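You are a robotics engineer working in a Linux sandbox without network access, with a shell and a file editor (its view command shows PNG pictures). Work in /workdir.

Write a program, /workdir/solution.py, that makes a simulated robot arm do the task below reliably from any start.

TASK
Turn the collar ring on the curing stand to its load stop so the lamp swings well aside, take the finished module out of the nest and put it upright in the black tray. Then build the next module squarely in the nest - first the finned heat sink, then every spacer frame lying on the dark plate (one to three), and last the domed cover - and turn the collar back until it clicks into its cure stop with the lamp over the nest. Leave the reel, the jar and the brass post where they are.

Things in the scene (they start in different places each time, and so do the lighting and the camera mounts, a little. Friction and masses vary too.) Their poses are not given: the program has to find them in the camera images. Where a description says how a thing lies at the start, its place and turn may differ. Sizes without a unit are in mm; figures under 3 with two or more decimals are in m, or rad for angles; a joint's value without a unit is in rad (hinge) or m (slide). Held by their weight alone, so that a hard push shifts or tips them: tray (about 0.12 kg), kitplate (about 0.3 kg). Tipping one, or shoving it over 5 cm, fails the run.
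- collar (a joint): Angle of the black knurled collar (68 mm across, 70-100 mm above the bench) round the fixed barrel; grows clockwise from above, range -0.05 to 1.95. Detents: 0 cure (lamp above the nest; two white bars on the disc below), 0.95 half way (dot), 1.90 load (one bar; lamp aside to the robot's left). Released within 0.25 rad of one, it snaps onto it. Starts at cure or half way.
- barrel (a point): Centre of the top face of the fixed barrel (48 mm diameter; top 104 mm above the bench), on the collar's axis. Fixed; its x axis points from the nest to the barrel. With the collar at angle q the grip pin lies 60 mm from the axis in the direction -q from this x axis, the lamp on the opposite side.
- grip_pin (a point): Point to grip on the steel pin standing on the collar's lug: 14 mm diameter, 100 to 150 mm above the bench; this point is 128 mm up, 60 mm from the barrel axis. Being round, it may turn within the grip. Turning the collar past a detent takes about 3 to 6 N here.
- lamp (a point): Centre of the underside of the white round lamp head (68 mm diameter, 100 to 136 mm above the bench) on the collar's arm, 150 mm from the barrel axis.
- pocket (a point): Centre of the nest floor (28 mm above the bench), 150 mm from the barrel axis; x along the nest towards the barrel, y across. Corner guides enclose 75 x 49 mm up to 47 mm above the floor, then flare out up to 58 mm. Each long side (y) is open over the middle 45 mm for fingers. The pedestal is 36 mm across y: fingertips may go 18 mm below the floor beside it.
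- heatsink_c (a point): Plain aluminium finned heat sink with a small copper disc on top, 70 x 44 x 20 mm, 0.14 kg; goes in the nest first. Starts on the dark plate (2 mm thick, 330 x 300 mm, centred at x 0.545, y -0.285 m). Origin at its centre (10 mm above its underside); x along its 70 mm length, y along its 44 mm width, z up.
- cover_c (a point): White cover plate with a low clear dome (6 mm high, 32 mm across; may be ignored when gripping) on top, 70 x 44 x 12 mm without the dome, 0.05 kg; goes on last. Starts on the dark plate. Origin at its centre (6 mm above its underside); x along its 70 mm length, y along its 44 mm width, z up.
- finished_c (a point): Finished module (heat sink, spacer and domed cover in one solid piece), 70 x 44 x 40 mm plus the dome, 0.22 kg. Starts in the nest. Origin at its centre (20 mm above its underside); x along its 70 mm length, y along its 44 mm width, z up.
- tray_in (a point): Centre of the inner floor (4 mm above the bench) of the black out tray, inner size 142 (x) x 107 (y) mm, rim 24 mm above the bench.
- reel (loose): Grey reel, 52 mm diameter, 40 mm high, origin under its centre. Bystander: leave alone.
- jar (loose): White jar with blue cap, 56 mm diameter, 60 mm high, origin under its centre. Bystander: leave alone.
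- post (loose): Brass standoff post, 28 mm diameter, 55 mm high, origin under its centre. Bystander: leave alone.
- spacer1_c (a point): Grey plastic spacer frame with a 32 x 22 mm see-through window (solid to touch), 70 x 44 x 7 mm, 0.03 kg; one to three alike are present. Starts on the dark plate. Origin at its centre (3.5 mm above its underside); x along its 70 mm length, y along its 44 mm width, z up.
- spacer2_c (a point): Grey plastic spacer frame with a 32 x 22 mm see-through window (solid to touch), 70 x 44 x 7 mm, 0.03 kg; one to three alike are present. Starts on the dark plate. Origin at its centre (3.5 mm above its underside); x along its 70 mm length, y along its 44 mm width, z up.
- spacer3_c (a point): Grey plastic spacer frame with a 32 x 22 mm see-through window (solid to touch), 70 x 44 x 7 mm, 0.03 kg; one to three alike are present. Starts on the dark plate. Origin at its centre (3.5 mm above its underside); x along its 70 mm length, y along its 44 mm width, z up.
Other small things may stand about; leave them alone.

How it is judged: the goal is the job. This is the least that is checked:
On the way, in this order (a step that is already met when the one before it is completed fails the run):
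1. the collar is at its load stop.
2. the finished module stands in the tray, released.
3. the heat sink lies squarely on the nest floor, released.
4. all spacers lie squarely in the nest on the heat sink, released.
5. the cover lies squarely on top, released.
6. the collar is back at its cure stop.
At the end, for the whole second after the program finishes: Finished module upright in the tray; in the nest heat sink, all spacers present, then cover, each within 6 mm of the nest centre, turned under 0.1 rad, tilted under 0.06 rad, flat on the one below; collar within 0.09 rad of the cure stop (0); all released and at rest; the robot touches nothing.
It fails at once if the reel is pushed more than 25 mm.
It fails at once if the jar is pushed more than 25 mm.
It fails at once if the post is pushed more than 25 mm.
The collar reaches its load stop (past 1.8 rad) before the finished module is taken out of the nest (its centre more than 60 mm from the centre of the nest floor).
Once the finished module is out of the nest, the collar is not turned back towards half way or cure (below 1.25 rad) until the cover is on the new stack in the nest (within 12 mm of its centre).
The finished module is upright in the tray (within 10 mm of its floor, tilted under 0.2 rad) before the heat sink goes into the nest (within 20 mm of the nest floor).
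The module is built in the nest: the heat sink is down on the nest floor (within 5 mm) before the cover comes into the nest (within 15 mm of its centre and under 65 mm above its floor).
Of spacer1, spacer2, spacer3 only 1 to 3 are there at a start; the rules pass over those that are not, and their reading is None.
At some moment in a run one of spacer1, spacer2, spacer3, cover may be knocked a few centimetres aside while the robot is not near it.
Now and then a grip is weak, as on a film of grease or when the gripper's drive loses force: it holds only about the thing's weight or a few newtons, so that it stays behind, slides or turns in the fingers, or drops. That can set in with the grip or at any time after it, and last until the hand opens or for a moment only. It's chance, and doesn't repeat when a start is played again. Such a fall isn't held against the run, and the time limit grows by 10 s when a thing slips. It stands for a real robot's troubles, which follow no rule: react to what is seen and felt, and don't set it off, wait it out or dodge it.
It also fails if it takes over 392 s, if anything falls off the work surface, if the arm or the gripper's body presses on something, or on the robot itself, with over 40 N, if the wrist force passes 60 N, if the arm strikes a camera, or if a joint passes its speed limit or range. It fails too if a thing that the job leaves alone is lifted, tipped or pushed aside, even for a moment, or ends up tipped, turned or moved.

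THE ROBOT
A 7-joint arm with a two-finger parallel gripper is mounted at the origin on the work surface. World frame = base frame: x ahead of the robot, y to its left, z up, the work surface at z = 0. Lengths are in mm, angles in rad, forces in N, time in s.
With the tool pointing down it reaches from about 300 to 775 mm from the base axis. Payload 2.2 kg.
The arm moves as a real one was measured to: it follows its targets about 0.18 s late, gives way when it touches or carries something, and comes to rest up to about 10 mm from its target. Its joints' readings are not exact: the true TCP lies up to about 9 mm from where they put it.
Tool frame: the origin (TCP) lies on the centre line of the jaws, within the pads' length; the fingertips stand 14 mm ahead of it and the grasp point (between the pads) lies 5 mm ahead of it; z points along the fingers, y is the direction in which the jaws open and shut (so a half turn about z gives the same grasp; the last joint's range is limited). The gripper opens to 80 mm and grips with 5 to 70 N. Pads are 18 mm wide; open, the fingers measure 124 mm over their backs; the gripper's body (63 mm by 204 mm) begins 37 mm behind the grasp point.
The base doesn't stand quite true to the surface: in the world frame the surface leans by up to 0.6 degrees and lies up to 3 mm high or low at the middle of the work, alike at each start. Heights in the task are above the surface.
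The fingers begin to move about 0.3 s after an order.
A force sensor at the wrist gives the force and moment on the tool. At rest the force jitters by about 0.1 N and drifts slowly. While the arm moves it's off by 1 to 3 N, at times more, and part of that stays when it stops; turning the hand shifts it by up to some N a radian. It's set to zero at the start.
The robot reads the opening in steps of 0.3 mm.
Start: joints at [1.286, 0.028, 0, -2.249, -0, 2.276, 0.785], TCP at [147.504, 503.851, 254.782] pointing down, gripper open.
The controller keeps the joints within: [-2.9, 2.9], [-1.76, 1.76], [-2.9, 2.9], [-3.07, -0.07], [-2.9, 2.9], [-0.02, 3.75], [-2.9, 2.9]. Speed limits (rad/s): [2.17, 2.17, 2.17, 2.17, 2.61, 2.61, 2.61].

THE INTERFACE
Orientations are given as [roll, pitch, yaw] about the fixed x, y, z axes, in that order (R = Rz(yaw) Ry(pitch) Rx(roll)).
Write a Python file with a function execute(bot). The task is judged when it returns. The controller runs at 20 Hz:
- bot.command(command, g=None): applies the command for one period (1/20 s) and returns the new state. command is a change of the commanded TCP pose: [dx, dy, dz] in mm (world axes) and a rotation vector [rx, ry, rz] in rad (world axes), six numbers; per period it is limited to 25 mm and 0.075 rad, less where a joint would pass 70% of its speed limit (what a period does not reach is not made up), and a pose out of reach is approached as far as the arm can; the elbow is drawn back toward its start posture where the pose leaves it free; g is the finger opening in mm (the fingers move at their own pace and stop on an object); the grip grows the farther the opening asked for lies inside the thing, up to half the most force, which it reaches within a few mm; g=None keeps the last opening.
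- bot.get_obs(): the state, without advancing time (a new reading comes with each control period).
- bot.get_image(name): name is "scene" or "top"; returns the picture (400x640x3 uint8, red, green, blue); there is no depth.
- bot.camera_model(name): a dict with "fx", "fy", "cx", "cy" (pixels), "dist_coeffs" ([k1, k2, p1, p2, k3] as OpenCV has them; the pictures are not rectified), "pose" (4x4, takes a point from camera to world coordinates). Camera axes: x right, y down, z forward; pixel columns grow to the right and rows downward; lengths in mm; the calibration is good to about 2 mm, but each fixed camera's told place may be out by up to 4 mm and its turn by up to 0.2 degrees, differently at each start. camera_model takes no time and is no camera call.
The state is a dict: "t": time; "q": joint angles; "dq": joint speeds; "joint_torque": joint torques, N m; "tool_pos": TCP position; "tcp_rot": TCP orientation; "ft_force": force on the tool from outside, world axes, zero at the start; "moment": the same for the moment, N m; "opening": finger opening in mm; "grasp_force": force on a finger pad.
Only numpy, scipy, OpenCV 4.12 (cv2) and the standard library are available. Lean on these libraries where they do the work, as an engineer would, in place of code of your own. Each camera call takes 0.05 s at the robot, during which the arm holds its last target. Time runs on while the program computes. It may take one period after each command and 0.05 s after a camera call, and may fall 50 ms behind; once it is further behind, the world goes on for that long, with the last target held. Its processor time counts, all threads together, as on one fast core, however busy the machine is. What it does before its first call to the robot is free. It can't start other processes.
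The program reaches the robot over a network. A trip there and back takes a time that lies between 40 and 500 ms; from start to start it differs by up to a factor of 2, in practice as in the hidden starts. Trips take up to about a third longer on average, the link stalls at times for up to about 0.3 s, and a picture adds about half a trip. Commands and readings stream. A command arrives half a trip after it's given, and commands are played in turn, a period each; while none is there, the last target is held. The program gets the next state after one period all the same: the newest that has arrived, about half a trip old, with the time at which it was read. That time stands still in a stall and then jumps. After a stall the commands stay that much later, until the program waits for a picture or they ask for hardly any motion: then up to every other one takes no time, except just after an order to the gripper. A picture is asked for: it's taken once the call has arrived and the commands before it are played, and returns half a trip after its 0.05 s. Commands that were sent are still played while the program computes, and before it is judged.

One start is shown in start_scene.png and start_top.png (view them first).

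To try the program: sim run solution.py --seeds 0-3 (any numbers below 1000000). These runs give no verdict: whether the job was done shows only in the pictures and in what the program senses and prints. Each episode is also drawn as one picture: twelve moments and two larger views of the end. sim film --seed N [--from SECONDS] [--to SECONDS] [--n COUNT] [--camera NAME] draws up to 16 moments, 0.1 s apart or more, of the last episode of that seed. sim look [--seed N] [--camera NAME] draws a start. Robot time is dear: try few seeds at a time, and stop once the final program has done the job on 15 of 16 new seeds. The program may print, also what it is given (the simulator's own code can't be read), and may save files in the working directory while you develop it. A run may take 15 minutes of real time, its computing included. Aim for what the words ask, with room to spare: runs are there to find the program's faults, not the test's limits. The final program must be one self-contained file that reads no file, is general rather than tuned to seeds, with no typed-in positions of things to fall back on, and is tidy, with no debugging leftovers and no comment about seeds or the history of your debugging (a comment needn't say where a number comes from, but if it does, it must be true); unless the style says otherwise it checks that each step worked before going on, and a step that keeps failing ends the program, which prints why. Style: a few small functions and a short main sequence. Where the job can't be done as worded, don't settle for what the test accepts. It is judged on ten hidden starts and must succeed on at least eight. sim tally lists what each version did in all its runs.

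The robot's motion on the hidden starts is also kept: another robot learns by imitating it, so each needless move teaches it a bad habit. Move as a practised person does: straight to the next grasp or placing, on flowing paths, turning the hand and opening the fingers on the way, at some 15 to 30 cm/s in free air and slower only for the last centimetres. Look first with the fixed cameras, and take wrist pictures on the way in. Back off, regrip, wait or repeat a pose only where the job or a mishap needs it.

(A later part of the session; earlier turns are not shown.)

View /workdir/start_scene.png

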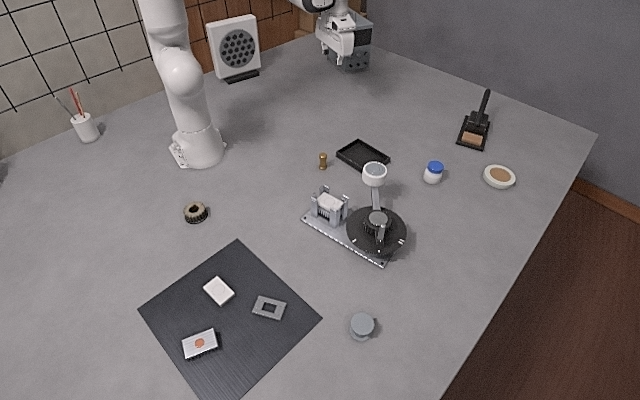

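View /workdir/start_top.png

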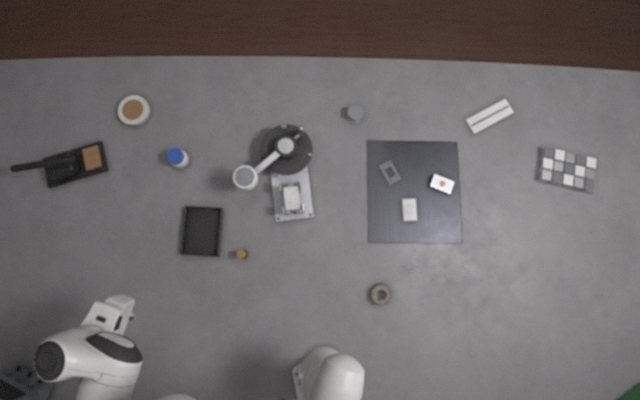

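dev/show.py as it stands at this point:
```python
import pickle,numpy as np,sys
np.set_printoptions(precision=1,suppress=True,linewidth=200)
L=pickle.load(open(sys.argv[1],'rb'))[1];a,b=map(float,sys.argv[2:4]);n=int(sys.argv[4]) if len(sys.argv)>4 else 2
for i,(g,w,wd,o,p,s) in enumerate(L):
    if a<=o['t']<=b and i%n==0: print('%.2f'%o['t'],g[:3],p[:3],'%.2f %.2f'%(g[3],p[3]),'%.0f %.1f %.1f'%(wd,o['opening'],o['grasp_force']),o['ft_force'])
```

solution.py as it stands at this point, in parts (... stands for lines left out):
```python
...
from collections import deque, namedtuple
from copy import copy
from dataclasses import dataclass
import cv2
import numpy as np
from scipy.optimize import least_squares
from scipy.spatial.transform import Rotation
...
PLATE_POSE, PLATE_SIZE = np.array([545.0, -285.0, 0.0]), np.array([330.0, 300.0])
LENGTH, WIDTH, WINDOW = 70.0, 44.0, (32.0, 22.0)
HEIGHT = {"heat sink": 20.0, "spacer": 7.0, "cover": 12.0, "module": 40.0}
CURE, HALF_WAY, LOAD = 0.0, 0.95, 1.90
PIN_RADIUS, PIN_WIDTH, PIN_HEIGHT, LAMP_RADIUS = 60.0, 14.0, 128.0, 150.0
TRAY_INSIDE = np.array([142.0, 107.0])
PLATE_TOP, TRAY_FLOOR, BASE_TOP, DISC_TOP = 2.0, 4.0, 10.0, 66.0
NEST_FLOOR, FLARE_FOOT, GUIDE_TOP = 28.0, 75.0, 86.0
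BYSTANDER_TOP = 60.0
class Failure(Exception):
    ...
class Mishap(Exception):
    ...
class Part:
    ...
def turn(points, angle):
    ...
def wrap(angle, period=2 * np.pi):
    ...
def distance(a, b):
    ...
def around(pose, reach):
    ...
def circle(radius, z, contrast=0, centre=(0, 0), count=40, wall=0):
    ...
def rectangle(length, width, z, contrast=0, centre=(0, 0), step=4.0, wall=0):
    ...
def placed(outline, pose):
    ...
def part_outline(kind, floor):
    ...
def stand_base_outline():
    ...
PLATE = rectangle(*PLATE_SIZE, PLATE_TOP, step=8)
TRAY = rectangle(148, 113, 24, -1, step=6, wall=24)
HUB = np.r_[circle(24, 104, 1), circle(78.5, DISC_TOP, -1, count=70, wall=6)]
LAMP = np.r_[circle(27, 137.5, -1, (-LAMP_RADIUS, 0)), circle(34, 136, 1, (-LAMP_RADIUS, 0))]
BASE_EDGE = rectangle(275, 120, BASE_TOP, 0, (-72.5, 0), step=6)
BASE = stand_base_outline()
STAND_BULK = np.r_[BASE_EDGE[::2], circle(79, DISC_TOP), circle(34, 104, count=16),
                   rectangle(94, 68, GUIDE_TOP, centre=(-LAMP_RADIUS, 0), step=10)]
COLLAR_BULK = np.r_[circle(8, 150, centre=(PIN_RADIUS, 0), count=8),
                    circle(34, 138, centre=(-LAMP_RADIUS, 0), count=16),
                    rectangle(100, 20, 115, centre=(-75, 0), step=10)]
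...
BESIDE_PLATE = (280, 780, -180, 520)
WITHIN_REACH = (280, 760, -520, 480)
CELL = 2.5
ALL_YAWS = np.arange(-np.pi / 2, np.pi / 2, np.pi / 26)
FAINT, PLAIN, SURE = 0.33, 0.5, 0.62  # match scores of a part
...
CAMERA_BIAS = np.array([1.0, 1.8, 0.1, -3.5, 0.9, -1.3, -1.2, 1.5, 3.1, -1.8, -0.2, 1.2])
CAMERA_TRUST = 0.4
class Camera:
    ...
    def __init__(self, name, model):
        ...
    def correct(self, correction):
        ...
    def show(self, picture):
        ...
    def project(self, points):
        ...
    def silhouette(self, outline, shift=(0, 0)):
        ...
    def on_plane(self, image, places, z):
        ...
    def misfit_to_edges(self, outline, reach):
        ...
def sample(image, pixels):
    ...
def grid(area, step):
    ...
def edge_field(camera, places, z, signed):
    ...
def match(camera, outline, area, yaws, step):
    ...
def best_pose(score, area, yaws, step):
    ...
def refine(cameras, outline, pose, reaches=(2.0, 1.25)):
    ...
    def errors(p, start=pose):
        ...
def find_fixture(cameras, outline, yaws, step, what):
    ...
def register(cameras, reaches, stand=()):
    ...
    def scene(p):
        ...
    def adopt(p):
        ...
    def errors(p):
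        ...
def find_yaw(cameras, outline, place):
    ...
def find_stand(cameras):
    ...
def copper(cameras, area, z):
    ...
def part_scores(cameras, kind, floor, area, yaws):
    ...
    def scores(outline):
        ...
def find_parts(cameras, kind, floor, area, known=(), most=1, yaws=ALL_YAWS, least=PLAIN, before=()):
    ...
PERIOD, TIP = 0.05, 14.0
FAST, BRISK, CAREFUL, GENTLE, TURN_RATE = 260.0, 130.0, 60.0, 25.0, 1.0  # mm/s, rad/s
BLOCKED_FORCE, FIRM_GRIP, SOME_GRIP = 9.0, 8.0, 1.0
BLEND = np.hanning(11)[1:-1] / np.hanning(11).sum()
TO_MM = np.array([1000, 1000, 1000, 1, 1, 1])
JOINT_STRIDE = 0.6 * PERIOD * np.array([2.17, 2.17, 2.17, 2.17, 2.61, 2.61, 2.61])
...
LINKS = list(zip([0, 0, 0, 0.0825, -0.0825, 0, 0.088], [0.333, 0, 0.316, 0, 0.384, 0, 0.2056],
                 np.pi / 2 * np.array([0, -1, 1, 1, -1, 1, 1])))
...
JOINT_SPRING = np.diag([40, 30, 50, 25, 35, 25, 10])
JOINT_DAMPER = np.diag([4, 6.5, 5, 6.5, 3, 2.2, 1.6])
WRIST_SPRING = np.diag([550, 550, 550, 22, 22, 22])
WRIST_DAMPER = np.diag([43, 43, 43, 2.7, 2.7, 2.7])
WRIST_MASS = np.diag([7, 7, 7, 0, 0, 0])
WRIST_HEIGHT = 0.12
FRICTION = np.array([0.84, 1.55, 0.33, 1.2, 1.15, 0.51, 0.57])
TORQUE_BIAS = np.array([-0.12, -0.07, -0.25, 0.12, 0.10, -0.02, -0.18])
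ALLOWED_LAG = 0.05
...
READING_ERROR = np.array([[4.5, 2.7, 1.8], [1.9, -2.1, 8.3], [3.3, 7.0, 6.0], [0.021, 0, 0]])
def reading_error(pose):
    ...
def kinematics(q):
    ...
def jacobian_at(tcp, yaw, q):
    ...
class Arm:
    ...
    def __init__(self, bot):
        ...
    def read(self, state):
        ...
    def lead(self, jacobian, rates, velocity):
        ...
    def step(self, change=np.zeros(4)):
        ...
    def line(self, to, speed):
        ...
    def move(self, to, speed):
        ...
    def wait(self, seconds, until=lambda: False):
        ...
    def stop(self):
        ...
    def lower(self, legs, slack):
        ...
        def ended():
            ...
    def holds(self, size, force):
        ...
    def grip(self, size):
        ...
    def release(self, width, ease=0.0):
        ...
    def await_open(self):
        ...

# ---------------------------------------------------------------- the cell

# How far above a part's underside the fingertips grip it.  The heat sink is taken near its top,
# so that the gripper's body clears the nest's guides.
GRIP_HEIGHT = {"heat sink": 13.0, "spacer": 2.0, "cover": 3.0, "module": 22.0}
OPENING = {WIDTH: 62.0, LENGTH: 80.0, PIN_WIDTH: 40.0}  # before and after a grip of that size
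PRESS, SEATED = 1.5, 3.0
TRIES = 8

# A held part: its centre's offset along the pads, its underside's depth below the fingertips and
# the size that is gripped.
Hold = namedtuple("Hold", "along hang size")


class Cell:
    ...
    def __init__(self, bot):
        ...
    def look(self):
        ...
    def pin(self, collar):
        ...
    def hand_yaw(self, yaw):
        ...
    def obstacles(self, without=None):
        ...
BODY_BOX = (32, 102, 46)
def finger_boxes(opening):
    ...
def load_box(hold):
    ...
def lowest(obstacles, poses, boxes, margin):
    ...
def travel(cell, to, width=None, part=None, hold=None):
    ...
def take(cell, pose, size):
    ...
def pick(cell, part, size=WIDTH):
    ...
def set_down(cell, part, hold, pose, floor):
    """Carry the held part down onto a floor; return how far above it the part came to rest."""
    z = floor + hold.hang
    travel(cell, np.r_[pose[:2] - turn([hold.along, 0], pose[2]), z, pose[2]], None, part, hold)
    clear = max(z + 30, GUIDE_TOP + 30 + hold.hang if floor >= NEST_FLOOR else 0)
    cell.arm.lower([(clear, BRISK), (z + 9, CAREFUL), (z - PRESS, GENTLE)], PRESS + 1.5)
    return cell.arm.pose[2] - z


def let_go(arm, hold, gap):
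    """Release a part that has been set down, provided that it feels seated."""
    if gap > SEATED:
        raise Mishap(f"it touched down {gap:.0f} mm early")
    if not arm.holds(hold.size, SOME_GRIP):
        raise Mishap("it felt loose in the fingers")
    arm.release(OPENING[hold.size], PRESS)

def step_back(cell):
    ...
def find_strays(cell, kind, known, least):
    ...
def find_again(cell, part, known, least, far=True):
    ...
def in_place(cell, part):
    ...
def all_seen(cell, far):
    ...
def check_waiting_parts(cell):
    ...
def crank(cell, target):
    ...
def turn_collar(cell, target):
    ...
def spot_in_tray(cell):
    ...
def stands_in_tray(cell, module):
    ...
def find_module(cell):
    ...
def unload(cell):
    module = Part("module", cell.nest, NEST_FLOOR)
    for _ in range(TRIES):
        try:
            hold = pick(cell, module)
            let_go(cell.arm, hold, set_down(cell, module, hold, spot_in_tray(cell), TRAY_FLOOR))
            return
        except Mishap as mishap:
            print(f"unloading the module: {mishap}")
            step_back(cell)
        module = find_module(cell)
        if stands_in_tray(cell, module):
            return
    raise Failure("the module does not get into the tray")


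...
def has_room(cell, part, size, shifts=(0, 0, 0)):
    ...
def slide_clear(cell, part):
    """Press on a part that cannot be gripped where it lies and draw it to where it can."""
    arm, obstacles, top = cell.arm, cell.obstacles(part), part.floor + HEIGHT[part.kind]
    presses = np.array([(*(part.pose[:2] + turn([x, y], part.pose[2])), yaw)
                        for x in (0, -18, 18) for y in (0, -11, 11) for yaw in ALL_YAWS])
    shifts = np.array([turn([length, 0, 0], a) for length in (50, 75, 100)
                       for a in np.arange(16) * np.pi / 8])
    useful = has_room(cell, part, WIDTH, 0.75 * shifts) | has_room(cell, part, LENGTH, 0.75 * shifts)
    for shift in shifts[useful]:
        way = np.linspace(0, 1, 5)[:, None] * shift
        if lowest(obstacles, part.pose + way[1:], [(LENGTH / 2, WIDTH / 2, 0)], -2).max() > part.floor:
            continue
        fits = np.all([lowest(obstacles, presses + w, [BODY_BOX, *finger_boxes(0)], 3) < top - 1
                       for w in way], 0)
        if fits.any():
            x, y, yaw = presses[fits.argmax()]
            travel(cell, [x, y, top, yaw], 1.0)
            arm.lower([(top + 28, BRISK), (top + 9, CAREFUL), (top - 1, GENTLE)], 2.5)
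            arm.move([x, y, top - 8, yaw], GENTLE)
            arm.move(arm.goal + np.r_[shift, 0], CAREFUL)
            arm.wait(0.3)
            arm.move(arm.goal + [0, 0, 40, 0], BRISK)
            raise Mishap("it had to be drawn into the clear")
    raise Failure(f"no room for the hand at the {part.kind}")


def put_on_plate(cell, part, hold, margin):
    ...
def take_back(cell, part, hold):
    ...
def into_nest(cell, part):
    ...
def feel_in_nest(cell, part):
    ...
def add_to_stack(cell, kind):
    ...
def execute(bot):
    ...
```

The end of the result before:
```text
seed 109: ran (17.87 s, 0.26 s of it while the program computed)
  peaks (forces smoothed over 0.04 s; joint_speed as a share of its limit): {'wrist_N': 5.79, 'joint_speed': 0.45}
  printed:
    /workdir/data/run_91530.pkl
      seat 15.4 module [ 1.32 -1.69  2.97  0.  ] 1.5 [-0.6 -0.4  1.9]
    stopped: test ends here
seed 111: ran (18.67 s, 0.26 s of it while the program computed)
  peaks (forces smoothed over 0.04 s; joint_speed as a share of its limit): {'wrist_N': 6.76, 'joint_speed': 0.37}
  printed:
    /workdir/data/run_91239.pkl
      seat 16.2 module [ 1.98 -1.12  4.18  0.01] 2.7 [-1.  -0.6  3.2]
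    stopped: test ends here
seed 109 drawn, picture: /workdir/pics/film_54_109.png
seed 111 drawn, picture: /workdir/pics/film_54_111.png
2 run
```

```bash
cd /workdir; python3 dev/show.py data/run_91239.pkl 10.8 17.5 2; echo; python3 dev/show.py data/run_91530.pkl 14.4 16.5 1
```

```text
10.87 [435.9 -66.5  50. ] [437.  -66.1  62.4] 0.06 0.06 62 61.9 0.0 [ 0.4 -1.1 -0. ]
10.93 [435.9 -66.5  50. ] [436.5 -66.4  59.1] 0.06 0.06 62 61.9 0.0 [-0.9 -0.3  0.3]
11.05 [435.9 -66.5  50. ] [436.4 -66.9  53.4] 0.06 0.06 62 61.9 0.0 [-0.7 -0.9 -0. ]
11.09 [435.9 -66.5  50. ] [436.5 -67.   51.9] 0.06 0.06 62 61.9 0.0 [ 0.2 -0.6 -0.1]
11.21 [435.9 -66.5  50. ] [436.8 -67.1  49.5] 0.06 0.06 36 61.9 0.0 [-0.2 -0.2  0.8]
11.36 [435.9 -66.5  50. ] [436.6 -66.9  48.5] 0.06 0.06 36 61.9 0.0 [-0.2 -0.1  0.3]
11.45 [435.9 -66.5  50. ] [436.6 -66.7  48.5] 0.06 0.06 36 61.9 0.0 [-0.1 -0.3  0.3]
11.56 [435.9 -66.5  50. ] [436.6 -66.6  48.5] 0.06 0.06 36 61.9 0.0 [ 0.2 -0.6  0.4]
11.62 [435.9 -66.5  50. ] [436.6 -66.5  48.4] 0.06 0.06 36 61.9 0.0 [ 0.1 -0.2  0.4]
11.76 [435.9 -66.5  50. ] [436.6 -66.4  48.4] 0.06 0.06 36 59.9 0.0 [-0.2 -0.3  0.1]
11.86 [435.9 -66.5  50. ] [436.6 -66.3  48.4] 0.06 0.06 36 51.3 0.0 [-0.3 -0.3  0.3]
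11.95 [435.9 -66.5  50. ] [436.6 -66.3  48.4] 0.06 0.06 36 43.8 34.9 [-0.2 -0.5  0.9]
12.06 [435.9 -66.5  63. ] [436.6 -66.4  48.4] 0.06 0.06 36 43.8 34.9 [-0.5 -0.6  1.5]
12.14 [435.9 -66.5  76. ] [436.6 -66.4  48.4] 0.06 0.06 36 43.8 34.9 [-0.8 -0.3  1.5]
12.25 [435.9 -66.5  89. ] [436.6 -66.4  48.4] 0.06 0.06 36 43.8 34.9 [-0.6 -0.   1.4]
12.35 [435.9 -66.5 101.9] [436.7 -66.4  48.4] 0.06 0.06 36 43.8 34.9 [-0.5 -0.2  0.9]
12.45 [435.9 -66.5 114.9] [436.8 -66.5  48.5] 0.06 0.06 36 43.8 34.9 [-0.1 -0.1 -1.8]
12.57 [435.9 -66.5 127.9] [437.5 -66.4  51.4] 0.06 0.06 36 43.8 34.9 [-0.5 -0.9 -2.7]
12.61 [437.3 -54.2 134.4] [437.7 -66.2  54. ] 0.06 0.06 36 43.8 34.9 [ 0.2 -0.3 -3.1]
12.72 [440.1 -29.5 134.4] [438.3 -65.3  66.6] 0.06 0.06 36 43.8 34.9 [-0.5 -0.1 -3. ]
12.83 [443.   -4.8 134.4] [438.  -64.9  81.7] 0.06 0.06 36 43.8 34.9 [ 0.5 -1.7 -0.1]
12.95 [445.8  20.3 133.3] [437.8 -65.3  98.8] 0.06 0.06 36 43.8 34.9 [ 1.4 -1.9 -2. ]
12.99 [448.8  45.8 131.1] [437.6 -65.  104.6] 0.06 0.06 36 43.8 34.9 [ 0.1 -1.2 -1.7]
13.15 [451.7  71.3 128.9] [437.3 -59.3 123.2] 0.06 0.07 36 43.8 34.9 [-0.5 -0.5 -0.7]
13.25 [454.6  96.9 126.7] [438.3 -46.1 129.1] 0.06 0.07 36 43.8 34.9 [ 1.6 -0.6 -0.5]
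13.31 [457.6 122.4 124.5] [439.3 -34.7 130.1] 0.06 0.06 36 43.8 34.9 [ 0.5 -1.8  0.1]
13.46 [460.5 147.9 122.3] [441.6  -1.  130.3] 0.06 0.06 36 43.8 34.9 [-0.6 -0.6 -0.9]
13.56 [463.4 173.5 120. ] [444.6  22.1 129.9] 0.06 0.06 36 43.8 34.9 [-0.8  0.6 -0.8]
13.66 [466.4 199.  117.8] [448.4  46.1 128.2] 0.06 0.06 36 43.8 34.9 [ 0.5 -0.9 -0.9]
13.74 [469.3 224.5 115.6] [451.6  66.7 126.1] 0.06 0.06 36 43.8 34.9 [ 0.4 -0.1 -2.6]
13.86 [472.2 250.1 113.4] [455.9  96.4 123. ] 0.06 0.06 36 43.8 34.9 [-0.3 -0.7 -1.6]
13.93 [475.2 275.6 111.2] [458.4 115.7 121. ] 0.06 0.06 36 43.8 34.9 [ 0.  -1.9 -0.9]
14.06 [478.1 301.1 109. ] [462.3 147.9 118. ] 0.06 0.06 36 43.8 34.9 [-2.  -1.  -1.2]
14.12 [481.  326.6 106.8] [464.2 162.9 116.8] 0.06 0.06 36 43.8 34.9 [-1.5  0.6 -0.6]
14.24 [484.  352.2 104.6] [468.2 195.  114.2] 0.06 0.06 36 43.8 34.9 [-1.  -0.5 -2.9]
14.33 [486.9 377.7 102.4] [471.  218.6 112.4] 0.06 0.06 36 43.8 34.9 [-1.  -1.2 -2.1]
14.42 [486.9 377.7  90.4] [473.6 240.  110.6] 0.06 0.06 36 43.8 34.9 [ 0.9 -1.  -2.3]
14.55 [486.9 377.7  78.4] [477.8 274.3 107.8] 0.06 0.06 36 43.8 34.9 [ 0.7 -0.9 -1.3]
14.66 [486.9 377.7  66.4] [481.  302.5 105.5] 0.06 0.06 36 43.8 34.9 [ 0.2  0.6 -1.3]
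14.76 [486.9 377.7  54.4] [483.7 328.6 103.3] 0.06 0.06 36 43.8 34.9 [-0.9 -0.8 -1.5]
14.82 [486.9 377.7  49.1] [485.1 344.6 101.2] 0.06 0.06 36 43.8 34.9 [ 2.   1.4 -0.6]
14.92 [486.9 377.7  43.9] [486.2 361.5  95.9] 0.06 0.06 36 43.8 34.9 [-0.4  2.2 -0.2]
15.01 [486.9 377.7  38.6] [486.  370.1  87.2] 0.06 0.06 36 43.8 34.9 [ 0.   1.3 -1.9]
15.07 [486.9 377.7  33.4] [485.7 372.4  80.8] 0.06 0.06 36 43.8 34.9 [ 1.4 -0.8 -1.6]
15.22 [486.9 377.7  31.1] [486.3 375.9  64. ] 0.06 0.06 36 43.8 34.9 [-0.9 -0.6 -2.1]
15.36 [486.9 377.7  28.7] [486.9 377.   52.1] 0.06 0.06 36 43.8 34.9 [-0.4  0.5 -2.2]
15.46 [486.9 377.7  26.4] [487.3 377.   45.8] 0.06 0.06 36 43.8 34.9 [-0.4 -0.  -2.7]
15.56 [486.9 377.7  24.1] [487.5 376.8  41.3] 0.06 0.06 36 43.8 34.9 [-1.3 -0.7 -1.7]
15.66 [486.9 377.7  22.9] [487.5 376.3  36.8] 0.06 0.06 36 43.8 34.9 [ 0.1 -0.8 -1.8]
15.76 [486.9 377.7  22.9] [487.4 376.   32.3] 0.06 0.06 36 43.8 34.9 [-0.4  0.3 -1.8]
15.85 [486.9 377.7  22.9] [487.5 375.8  28.7] 0.06 0.06 36 43.8 34.9 [-0.3  0.4 -1.6]
15.95 [486.9 377.7  22.9] [488.1 376.1  27.3] 0.06 0.06 36 43.8 34.9 [ 0.2 -0.1 -1.4]
16.03 [486.9 377.7  22.9] [488.5 376.3  27.1] 0.06 0.06 36 43.8 34.9 [-0.9 -0.8  2.7]
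16.16 [486.9 377.7  22.9] [488.7 376.5  27.1] 0.06 0.06 36 43.8 34.9 [-1.2 -0.6  2.5]
16.25 [486.9 377.7  22.9] [488.9 376.6  27.1] 0.06 0.06 36 43.8 34.9 [-1.  -0.6  3.2]
16.35 [486.9 377.7  24.4] [489.  376.7  27.1] 0.06 0.06 62 43.8 34.9 [-1.1 -0.8  3.3]
16.43 [486.9 377.7  24.4] [489.1 376.7  27.1] 0.06 0.06 62 43.8 34.9 [-1.1 -0.6  3.4]
16.56 [486.9 377.7  24.4] [489.2 376.8  27.2] 0.06 0.07 62 43.8 34.9 [-1.3 -0.2  4.2]
16.66 [486.9 377.7  24.4] [489.3 376.8  27.2] 0.06 0.07 62 43.8 34.9 [-1.3 -0.7  4.1]
16.76 [486.9 377.7  24.4] [489.3 376.8  27.2] 0.06 0.07 62 43.8 34.9 [-1.6 -0.7  4.2]
16.85 [486.9 377.7  24.4] [489.3 376.9  27.1] 0.06 0.06 62 43.8 34.9 [-1.3 -0.7  4.2]
16.92 [486.9 377.7  24.4] [489.4 376.7  27.1] 0.06 0.06 62 45.5 0.0 [-1.2 -0.9 -0.4]
17.04 [486.9 377.7  24.4] [489.5 375.6  25.8] 0.06 0.06 62 56.2 0.0 [-0.3  0.2  0.4]

14.43 [521.7 418.8  28.6] [521.  416.8  62.6] 0.00 0.01 36 43.8 35.0 [-1.2 -0.4 -1.7]
14.48 [521.7 418.8  27.4] [521.5 417.3  57.3] 0.00 0.01 36 43.8 35.0 [ 1.3  0.2 -2.4]
14.51 [521.7 418.8  26.2] [521.6 417.4  55.2] 0.00 0.01 36 43.8 35.0 [ 0.4  0.6 -2.7]
14.56 [521.7 418.8  25.1] [521.9 417.6  51.2] 0.00 0.01 36 43.8 35.0 [-0.6  0.8 -2.5]
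14.62 [521.7 418.8  23.9] [522.1 417.5  46.3] 0.00 0.01 36 43.8 35.0 [ 0.4  0.7 -2.1]
14.68 [521.7 418.8  22.7] [522.2 417.4  42.9] 0.00 0.01 36 43.8 35.0 [ 0.3  0.7 -2.3]
14.72 [521.7 418.8  22.7] [522.2 417.2  39.6] 0.00 0.01 36 43.8 35.0 [ 0.4  0.3 -2.3]
14.78 [521.7 418.8  22.7] [522.1 417.1  36.6] 0.00 0.01 36 43.8 35.0 [-0.8  0.5 -1.3]
14.83 [521.7 418.8  22.7] [522.1 416.9  33.3] 0.00 0.01 36 43.8 35.0 [-1.1 -0.  -1.5]
14.88 [521.7 418.8  22.7] [522.1 416.9  31.3] 0.00 0.01 36 43.8 35.0 [ 0.   0.3 -1.4]
14.92 [521.7 418.8  22.7] [522.2 416.8  29.5] 0.00 0.01 36 43.8 35.0 [-0.1 -0.2 -1.5]
14.98 [521.7 418.8  22.7] [522.2 416.7  27.1] 0.00 0.01 36 43.8 35.0 [ 0.7  0.4 -1.5]
15.02 [521.7 418.8  22.7] [522.2 416.7  26.1] 0.00 0.01 36 43.8 35.0 [-0.4 -1.2  2.8]
15.05 [521.7 418.8  22.7] [522.4 416.8  25.8] 0.00 0.01 36 43.8 35.0 [-0.5 -0.6  2.7]
15.12 [521.7 418.8  22.7] [522.6 416.9  25.8] 0.00 0.01 36 43.8 35.0 [-0.2 -0.3  1. ]
15.15 [521.7 418.8  22.7] [522.7 416.9  25.8] 0.00 0.01 36 43.8 35.0 [-0.5 -0.5  1.5]
15.23 [521.7 418.8  22.7] [522.8 417.1  25.8] 0.00 0.01 36 43.8 35.0 [-0.6 -0.7  1.7]
15.27 [521.7 418.8  22.7] [522.9 417.1  25.7] 0.00 0.01 36 43.8 35.0 [-0.4 -0.5  1.7]
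15.32 [521.7 418.8  22.7] [523.  417.1  25.7] 0.00 0.01 36 43.8 35.0 [-0.6 -0.5  1.8]
15.38 [521.7 418.8  22.7] [523.  417.1  25.7] 0.00 0.01 36 43.8 35.0 [-0.2 -0.8  2. ]
15.43 [521.7 418.8  22.7] [523.  417.1  25.7] 0.00 0.01 36 43.8 35.0 [-0.6 -0.4  1.9]
15.47 [521.7 418.8  24.2] [523.1 417.1  25.8] 0.00 0.01 62 43.8 35.0 [-0.5 -0.6  2. ]
15.53 [521.7 418.8  24.2] [523.1 417.2  25.8] 0.00 0.01 62 43.8 35.0 [-0.8 -0.8  2. ]
15.55 [521.7 418.8  24.2] [523.1 417.2  25.7] 0.00 0.01 62 43.8 35.0 [-0.7 -0.7  2.2]
15.59 [521.7 418.8  24.2] [523.1 417.2  25.7] 0.00 0.01 62 43.8 35.0 [-0.6 -0.5  2.6]
15.67 [521.7 418.8  24.2] [523.1 417.2  25.8] 0.00 0.01 62 43.8 35.0 [-0.6 -0.3  2.4]
15.72 [521.7 418.8  24.2] [523.1 417.2  25.8] 0.00 0.01 62 43.8 35.0 [-0.5 -0.6  2.5]
15.78 [521.7 418.8  24.2] [523.1 417.2  25.8] 0.00 0.01 62 43.8 35.0 [-0.3 -0.4  2.3]
15.81 [521.7 418.8  24.2] [523.2 417.2  25.7] 0.00 0.01 62 43.8 35.0 [-0.6 -0.7  2.4]
15.86 [521.7 418.8  24.2] [523.2 417.2  25.8] 0.00 0.01 62 43.8 35.0 [-0.5 -0.4  2.5]
15.90 [521.7 418.8  24.2] [523.2 417.3  25.8] 0.00 0.01 62 43.8 35.0 [-0.4 -0.4  2.5]
15.97 [521.7 418.8  24.2] [523.2 417.2  25.8] 0.00 0.01 62 43.8 35.0 [-0.4 -0.2  2. ]
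16.00 [521.7 418.8  24.2] [523.2 417.2  25.8] 0.00 0.01 62 43.8 35.0 [-0.5 -0.3  2.4]
16.07 [521.7 418.8  24.2] [523.2 417.2  25.8] 0.00 0.01 62 43.8 35.0 [-0.2 -0.3  2.4]
16.12 [521.7 418.8  24.2] [523.2 417.1  25.7] 0.00 0.01 62 46.1 0.0 [0.5 0.4 0.2]
16.18 [521.7 418.8  24.2] [523.3 416.9  25.5] 0.00 0.01 62 50.1 0.0 [-0.2  0.1 -0.2]
16.23 [521.7 418.8  24.2] [523.4 416.6  25.3] 0.00 0.01 62 54.7 0.0 [-0.   0.   0.1]
```

```bash
cd /workdir; cp solution.py dev/v15.py; python3 - <<'E'
s=open('solution.py').read()
def rep(a,b):
    global s
    assert s.count(a)==1,a
    s=s.replace(a,b)
rep('''PRESS, SEATED = 1.5, 3.0
''','''PRESS, FIRM_PRESS = 1.5, 6.0  # how far below its seat a part is aimed
SEATED, IN_TRAY = 3.0, 10.0  # how early it may touch down; on the tray's rim it would be 20 mm
''')
rep('''    cell.arm.lower([(clear, BRISK), (z + 9, CAREFUL), (z - PRESS, GENTLE)], PRESS + 1.5)
    return cell.arm.pose[2] - z


def let_go(arm, hold, gap):
    """Release a part that has been set down, provided that it feels seated."""
    if gap > SEATED:
''','''    arm.lower([(clear, BRISK), (z + 9, CAREFUL), (z - PRESS, GENTLE)], PRESS + 1.5)
    if floor >= NEST_FLOOR and SEATED < arm.pose[2] - z < 2 * SEATED:
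        # A part that rubs on a guide or has tipped in the fingers yields to a firmer push.
        arm.lower([(z - FIRM_PRESS, GENTLE)], FIRM_PRESS + 1.5)
        arm.move([*arm.goal[:2], z - PRESS, arm.goal[3]], BRISK)
    return arm.pose[2] - z


def let_go(arm, hold, gap, limit=SEATED):
    """Release a part that has been set down, provided that it feels seated."""
    if gap > limit:
''')
rep('''    z = floor + hold.hang
''','''    arm, z = cell.arm, floor + hold.hang
''')
rep('''            let_go(cell.arm, hold, set_down(cell, module, hold, spot_in_tray(cell), TRAY_FLOOR))
''','''            gap = set_down(cell, module, hold, spot_in_tray(cell), TRAY_FLOOR)
            let_go(cell.arm, hold, gap, IN_TRAY)
''')
rep('''    useful = has_room(cell, part, WIDTH, 0.75 * shifts) | has_room(cell, part, LENGTH, 0.75 * shifts)
''','''    useful = np.any([has_room(cell, part, size, 0.75 * shifts) & has_room(cell, part, size, 1.1 * shifts)
                     for size in (WIDTH, LENGTH)], 0)
''')
open('solution.py','w').write(s)
E
cat > dev/slide.py <<'E'
import sys,pickle,numpy as np
sys.path.insert(0,'/workdir')
import solution as S
(m,shots),L=pickle.load(open('data/run_91239.pkl','rb'))
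class B:
    def camera_model(s,n):return m[n]
    def get_image(s,n):return next(i for k,_,i in shots if k==n)
    def get_obs(s):return L[0][3]
c=S.Cell(B());c.collar=S.LOAD;p=c.loose[-1];c.loose=[p];print(c.stand,p)
def tr(cell,to,*a):print('press',np.round(to,2))
S.travel=tr
c.arm.lower=lambda*a:None;c.arm.wait=lambda*a:None
mv=[]
def move(to,sp):mv.append(np.array(to));c.arm.goal=np.array(to)
c.arm.move=move
try:S.slide_clear(c,p)
except S.Mishap:pass
d=(mv[1]-mv[0])[:3];print(d,[(f,S.has_room(c,p,44.,f*d),S.has_room(c,p,70.,f*d)) for f in(0,.75,1,1.1)])
E
python3 dev/slide.py
(cat solution.py dev/wrap.py; echo "PLAN={92637:{'off spacer':[(3.5,0,0),(-3,0,0)],'off cover':[(2.5,0,0)]}}
_lw=Arm.lower
def lw(s,legs,slack):
    if slack>7:print('  firm push from',round(s.pose[2]-legs[0][0]-FIRM_PRESS,1),s.force.round(1))
    _lw(s,legs,slack)
Arm.lower=lw") > dev/try.py; sim run dev/try.py --seeds 104
```

```text
[ 5.85571246e+02 -5.71570249e+01  6.26080578e-02] Part(kind='cover', pose=array([ 482.15789957, -200.9454459 ,   -1.07130724]), floor=2.0, score=np.float32(0.87057364))
press [ 482.16 -200.95   14.     -1.57]
[-50.   0.   0.] [(0, array([False]), array([False])), (0.75, array([ True]), array([False])), (1, array([ True]), array([False])), (1.1, array([ True]), array([False]))]
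seed 104: ran (69.97 s, 0.22 s of it while the program computed)
  peaks (forces smoothed over 0.04 s; joint_speed as a share of its limit): {'wrist_N': 14.02, 'joint_speed': 0.43}
  printed:
    /workdir/data/run_92637.pkl
      seat 14.4 module [ 0.15 -1.38  2.85  0.  ] 1.3 [ 0.1  0.3 -1.4]
      seat 24.6 heat sink [-0.68  0.26  2.56  0.  ] 1.1 [-0.3  0.  -1.5]
      offset (3.5, 0, 0)
    stacking the spacer: it slipped from the fingers
    the spacer lies 50 mm from where it was
      offset (-3, 0, 0)
      seat 41.5 spacer [-2.5   0.65  4.43  0.01] 2.9 [-5.7 -0.9  6.9]
      seat 51.3 spacer [-0.09 -0.08  2.67  0.  ] 1.2 [-0.5  0.1  1.3]
      offset (2.5, 0, 0)
      seat 60.1 cover [ 0.28 -0.24  2.59  0.  ] 1.1 [-3.8  0.5 10. ]
    done: the new module has 2 spacer(s) and the lamp is over it
seed 104 drawn, picture: /workdir/pics/film_55_104.png
1 run
```

```bash
cd /workdir; python3 dev/show.py data/run_92637.pkl 27.5 33 2; sim film --seed 104 --from 27 --to 34.5 --n 16
```

```text
27.59 [ 561.3 -178.2   58.8] [526.2 -66.5 106.9] -1.27 -0.93 62 61.9 0.0 [-3.   1.4  2.1]
27.68 [ 568.8 -200.6   49. ] [532.9 -85.3  98.9] -1.35 -0.99 62 61.9 0.0 [1.9 1.6 2.6]
27.75 [ 568.8 -200.6   37.7] [ 538.8 -102.2   91.6] -1.35 -1.04 62 61.9 0.0 [ 3.3  1.5 -2. ]
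27.88 [ 568.8 -200.6   29.2] [ 549.1 -132.3   78.5] -1.35 -1.14 62 61.9 0.0 [-0.2 -1.  -2.5]
27.98 [ 568.8 -200.6   23.6] [ 557.1 -154.9   68.7] -1.35 -1.21 62 61.9 0.0 [-1.6  0.8 -1.2]
28.07 [ 568.8 -200.6   18. ] [ 562.8 -172.    60.1] -1.35 -1.26 62 61.9 0.0 [ 1.  -2.5  0.4]
28.17 [ 568.8 -200.6   12.4] [ 566.7 -187.3   48.9] -1.35 -1.30 62 61.9 0.0 [-0.1 -1.4 -0.6]
28.28 [ 568.8 -200.6    6.8] [ 567.3 -196.4   36.4] -1.35 -1.33 62 61.9 0.0 [-0.1 -1.5 -0.2]
28.37 [ 568.8 -200.6    4. ] [ 567.7 -199.2   29.5] -1.35 -1.33 62 61.9 0.0 [1.  0.1 0.6]
28.49 [ 568.8 -200.6    4. ] [ 568.3 -201.1   22. ] -1.35 -1.33 62 61.9 0.0 [-0.3  1.1  0. ]
28.57 [ 568.8 -200.6    4. ] [ 568.4 -201.3   17.5] -1.35 -1.33 62 61.9 0.0 [-0.1 -0.1 -0.7]
28.68 [ 568.8 -200.6    4. ] [ 568.5 -200.9   11.9] -1.35 -1.34 62 61.9 0.0 [-1.1 -0.8  0.5]
28.77 [ 568.8 -200.6    4. ] [ 568.7 -200.4    7.9] -1.35 -1.34 62 61.9 0.0 [ 0.2  0.6 -0.6]
28.88 [ 568.8 -200.6    4. ] [ 569.  -200.     4.8] -1.35 -1.34 36 61.9 0.0 [-0.5  0.6  0.1]
28.98 [ 568.8 -200.6    4. ] [ 569.  -199.6    3.7] -1.35 -1.34 36 61.9 0.0 [-0.1  0.1  0.1]
29.08 [ 568.8 -200.6    4. ] [ 568.9 -199.3    3.3] -1.35 -1.34 36 61.9 0.0 [-0.4 -0.3  0.2]
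29.18 [ 568.8 -200.6    4. ] [ 568.9 -199.1    3.1] -1.35 -1.34 36 61.9 0.0 [-0.  -0.1  0. ]
29.27 [ 568.8 -200.6    4. ] [ 569. -199.    3.] -1.35 -1.34 36 61.9 0.0 [-0.2  0.2  0.2]
29.39 [ 568.8 -200.6    4. ] [ 569.  -199.     2.9] -1.35 -1.34 36 57.3 0.0 [-0.2  0.1 -0. ]
29.48 [ 568.8 -200.6    4. ] [ 569.  -199.     2.8] -1.35 -1.34 36 48.7 0.0 [ 0.1 -0.  -0. ]
29.57 [ 568.8 -200.6    4. ] [ 569.1 -199.     2.8] -1.35 -1.34 36 43.5 35.0 [-0.4 -0.   0.4]
29.68 [ 568.8 -200.6   16. ] [ 569.2 -199.     2.8] -1.35 -1.34 36 43.5 35.0 [-0.1  0.   0.7]
29.78 [ 568.8 -200.6   28. ] [ 569.3 -199.1    2.8] -1.35 -1.34 36 43.8 6.2 [-0.4  0.2  0.6]
29.88 [ 562.2 -180.9   40.2] [ 569.3 -199.1    2.8] -1.28 -1.34 36 44.1 1.4 [-0.5 -0.1  0.2]
29.96 [ 555.6 -161.1   52.3] [ 569.5 -199.2    2.8] -1.22 -1.34 36 44.1 1.3 [-0.7 -0.  -0.3]
30.08 [ 548.9 -141.4   64.5] [ 570.7 -199.8    5.5] -1.16 -1.34 36 44.1 1.3 [-0.1 -1.3  0.1]
30.18 [ 542.3 -121.6   76.7] [ 571.6 -198.3   13.2] -1.10 -1.33 36 38.9 0.0 [ 0.4 -0.8 -1.5]
30.28 [ 542.3 -121.6   78.2] [ 568.5 -190.9   24.7] -1.10 -1.30 59 36.3 0.0 [ 1.   0.2 -0.6]
30.38 [ 542.3 -121.6   78.2] [ 562.7 -178.    38.1] -1.10 -1.26 59 36.0 0.0 [1.9 0.5 0.9]
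30.48 [ 542.3 -121.6   78.2] [ 556.4 -161.6   52.1] -1.10 -1.21 59 36.0 0.0 [ 0.4  2.6 -1.2]
30.57 [ 542.3 -121.6   78.2] [ 550.9 -146.5   63.9] -1.10 -1.16 59 36.0 0.0 [-0.6  2.1  1.5]
30.68 [ 542.3 -121.6   78.2] [ 545.7 -133.7   74.3] -1.10 -1.12 59 36.9 0.0 [-1.9  1.8  0.4]
30.78 [ 542.3 -121.6   78.2] [ 543.1 -127.9   78.9] -1.10 -1.11 59 44.4 0.0 [-0.5  0.2  0.9]
30.89 [ 542.3 -121.6   78.2] [ 542.2 -125.2   79.8] -1.10 -1.10 59 55.0 0.0 [-0.2  0.3  0. ]
30.98 [ 542.3 -121.6  103. ] [ 541.9 -123.8   79.4] -1.10 -1.10 59 58.2 0.0 [-0.6 -0.4  0.1]
31.08 [ 542.3 -121.6  127.9] [ 541.7 -122.9   79.2] -1.10 -1.10 59 58.8 0.0 [-0.2 -0.1 -0.4]
31.17 [ 542.3 -121.6  152.7] [ 541.7 -122.8   79.1] -1.10 -1.10 59 58.8 0.0 [-0.4 -0.3 -0.1]
31.29 [ 542.3 -121.6  177.6] [ 542.4 -122.9   81.4] -1.10 -1.10 59 58.8 0.0 [ 0.5 -0.1 -0.9]
31.38 [ 532.9 -113.3  191.2] [ 543.3 -123.    89.4] -1.06 -1.10 59 58.8 0.0 [-1.   0.2 -1.5]
31.48 [514.2 -96.5 193.6] [ 543.7 -122.7  106.1] -0.98 -1.10 59 58.8 0.0 [ 0.2 -0.3 -1.5]
31.56 [495.4 -79.7 196. ] [ 543.2 -122.2  122.5] -0.91 -1.10 59 58.8 0.0 [ 0.3  0.8 -0.5]
31.68 [476.6 -62.9 198.4] [ 540.6 -120.9  151.8] -0.83 -1.10 59 58.8 0.0 [ 0.5 -0.   0.8]
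31.78 [457.8 -46.1 200.8] [ 537.2 -116.8  172.1] -0.76 -1.08 59 58.8 0.0 [ 0.4 -0.8  1.3]
31.87 [439.  -29.3 203.2] [ 530.2 -109.3  183.1] -0.68 -1.04 59 58.8 0.0 [ 0.6 -0.5  0.8]
31.98 [420.3 -12.5 205.6] [513.8 -94.9 189.9] -0.60 -0.98 59 58.8 0.0 [ 1.3  0.  -0.1]
32.08 [401.5   4.3 208. ] [494.9 -78.8 195.2] -0.53 -0.90 59 58.8 0.0 [ 0.4 -1.8  1.4]
32.18 [382.7  21.1 210.4] [477.1 -63.1 199.8] -0.45 -0.82 59 58.8 0.0 [-0.5 -0.8  1.4]
32.27 [363.9  37.9 212.8] [460.1 -47.8 202.9] -0.38 -0.75 59 58.8 0.0 [-0.8 -4.3  0.5]
32.38 [345.2  54.7 215.2] [441.1 -30.8 205.4] -0.30 -0.67 59 58.8 0.0 [-1.3 -1.7  0.3]
32.48 [326.4  71.4 217.6] [422.5 -13.9 207.7] -0.22 -0.60 59 58.8 0.0 [-0.2  0.5 -1.5]
32.58 [307.6  88.2 220. ] [404.    2.8 209.8] -0.15 -0.52 59 58.8 0.0 [-0.8 -1.  -0.8]
32.69 [307.6  88.2 220. ] [381.8  22.2 212.5] -0.15 -0.44 59 58.8 0.0 [ 0.3 -1.1 -0.6]
32.78 [307.6  88.2 220. ] [364.4  37.5 214.9] -0.15 -0.37 59 58.8 0.0 [-0.3  0.9 -0.6]
32.88 [307.6  88.2 220. ] [347.3  52.7 217.2] -0.15 -0.30 59 58.8 0.0 [ 1.1 -2.   2.1]
32.98 [307.6  88.2 220. ] [328.8  68.7 220. ] -0.15 -0.23 59 58.8 0.0 [ 0.4 -1.5 -0.5]
picture: /workdir/pics/part_5_104.png
```

View /workdir/pics/part_5_104.png

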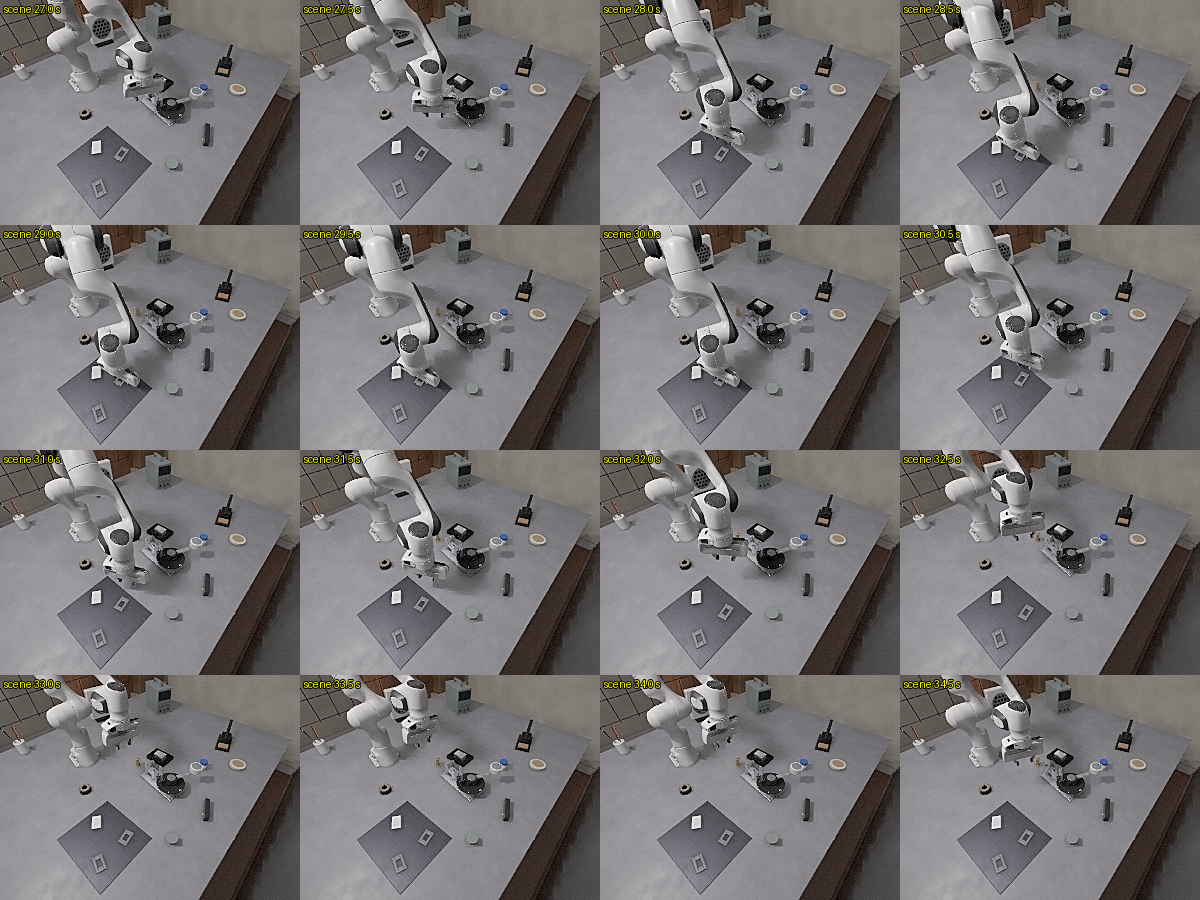

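```bash
cd /workdir; sed -i "s/^PLAN=.*/PLAN={92637:{'off heat sink':[(-3.5,0,0)],'off spacer':[(-3.8,0,0),(-4.5,0,0)],'off cover':[(-4.2,0,0)]}}/" dev/try.py; sim run dev/try.py --seeds 104
```

```text
seed 104: ran (61.42 s, 0.26 s of it while the program computed)
  peaks (forces smoothed over 0.04 s; joint_speed as a share of its limit): {'wrist_N': 12.72, 'joint_speed': 0.42}
  printed:
    /workdir/data/run_92637.pkl
      seat 14.4 module [ 0.12 -1.49  2.62  0.  ] 1.1 [ 0.5  0.1 -0.7]
      offset (-3.5, 0, 0)
      seat 24.5 heat sink [-4.    0.82  2.53  0.  ] 1.0 [-2.8  0.1  6. ]
      offset (-3.8, 0, 0)
      seat 33.2 spacer [-3.26  0.51  2.42  0.  ] 0.9 [-4.4 -0.3  8.5]
      offset (-4.5, 0, 0)
      seat 43.1 spacer [-4.47  0.99  2.44  0.  ] 0.9 [-7.4 -1.5  8.9]
      offset (-4.2, 0, 0)
      seat 51.4 cover [-4.05  1.95  2.46  0.  ] 1.0 [-10.1  -1.1  12.4]
    done: the new module has 2 spacer(s) and the lamp is over it
seed 104 drawn, picture: /workdir/pics/film_56_104.png
1 run
```

```bash
cd /workdir; python3 - <<'E'
s=open('dev/v15.py').read()
def rep(a,b):
    global s
    assert s.count(a)==1,a
    s=s.replace(a,b)
rep('''PRESS, SEATED = 1.5, 3.0
''','''PRESS = 1.5  # how far below its seat a part is aimed
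SEATED, IN_TRAY = 3.0, 10.0  # how early it may touch down; on the tray's rim it would be 20 mm
''')
rep('''def let_go(arm, hold, gap):
    """Release a part that has been set down, provided that it feels seated."""
    if gap > SEATED:
''','''def let_go(arm, hold, gap, limit=SEATED):
    """Release a part that has been set down, provided that it feels seated."""
    if gap > limit:
''')
rep('''            let_go(cell.arm, hold, set_down(cell, module, hold, spot_in_tray(cell), TRAY_FLOOR))
''','''            gap = set_down(cell, module, hold, spot_in_tray(cell), TRAY_FLOOR)
            let_go(cell.arm, hold, gap, IN_TRAY)
''')
rep('''    useful = has_room(cell, part, WIDTH, 0.75 * shifts) | has_room(cell, part, LENGTH, 0.75 * shifts)
''','''    useful = np.any([np.all([has_room(cell, part, size, share * shifts) for share in (0.75, 1.1)], 0)
                     for size in (WIDTH, LENGTH)], 0)
''')
open('solution.py','w').write(s)
E
diff dev/v15.py solution.py; python3 dev/slide.py && sim run solution.py --seeds 112-115
```

```text
537c537,538
< PRESS, SEATED = 1.5, 3.0
---
> PRESS = 1.5  # how far below its seat a part is aimed
> SEATED, IN_TRAY = 3.0, 10.0  # how early it may touch down; on the tray's rim it would be 20 mm
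656c657
< def let_go(arm, hold, gap):
---
> def let_go(arm, hold, gap, limit=SEATED):
658c659
<     if gap > SEATED:
---
>     if gap > limit:
797c798,799
<             let_go(cell.arm, hold, set_down(cell, module, hold, spot_in_tray(cell), TRAY_FLOOR))
---
>             gap = set_down(cell, module, hold, spot_in_tray(cell), TRAY_FLOOR)
>             let_go(cell.arm, hold, gap, IN_TRAY)
825c827,828
<     useful = has_room(cell, part, WIDTH, 0.75 * shifts) | has_room(cell, part, LENGTH, 0.75 * shifts)
---
>     useful = np.any([np.all([has_room(cell, part, size, share * shifts) for share in (0.75, 1.1)], 0)
>                      for size in (WIDTH, LENGTH)], 0)
[ 5.85571246e+02 -5.71570249e+01  6.26080578e-02] Part(kind='cover', pose=array([ 482.15789957, -200.9454459 ,   -1.07130724]), floor=2.0, score=np.float32(0.87057364))
press [ 482.16 -200.95   14.     -1.57]
[-50.   0.   0.] [(0, array([False]), array([False])), (0.75, array([ True]), array([False])), (1, array([ True]), array([False])), (1.1, array([ True]), array([False]))]
seed 112: ran (71.38 s, 0.21 s of it while the program computed)
  peaks (forces smoothed over 0.04 s; joint_speed as a share of its limit): {'wrist_N': 11.33, 'joint_speed': 0.51}
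  printed:
    stacking the spacer: it slipped from the fingers
    the spacer lies 1 mm from where it was
    done: the new module has 2 spacer(s) and the lamp is over it
seed 113: ran (66.68 s, 0.25 s of it while the program computed)
  peaks (forces smoothed over 0.04 s; joint_speed as a share of its limit): {'wrist_N': 12.26, 'joint_speed': 0.44}
  printed:
    done: the new module has 3 spacer(s) and the lamp is over it
seed 114: ran (61.83 s, 0.32 s of it while the program computed)
  peaks (forces smoothed over 0.04 s; joint_speed as a share of its limit): {'wrist_N': 10.27, 'joint_speed': 0.41}
  printed:
    the spacer lies 63 mm from where it was
    done: the new module has 2 spacer(s) and the lamp is over it
seed 115: ran (78.54 s, 0.18 s of it while the program computed)
  peaks (forces smoothed over 0.04 s; joint_speed as a share of its limit): {'wrist_N': 13.18, 'joint_speed': 0.53}
  printed:
    stacking the spacer: the fingers closed to 36 mm, not 44 mm
    the spacer lies 53 mm from where it was
    done: the new module has 3 spacer(s) and the lamp is over it
seed 112 drawn, picture: /workdir/pics/film_60_112.png
seed 113 drawn, picture: /workdir/pics/film_60_113.png
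seed 114 drawn, picture: /workdir/pics/film_60_114.png
seed 115 drawn, picture: /workdir/pics/film_60_115.png
4 run
```

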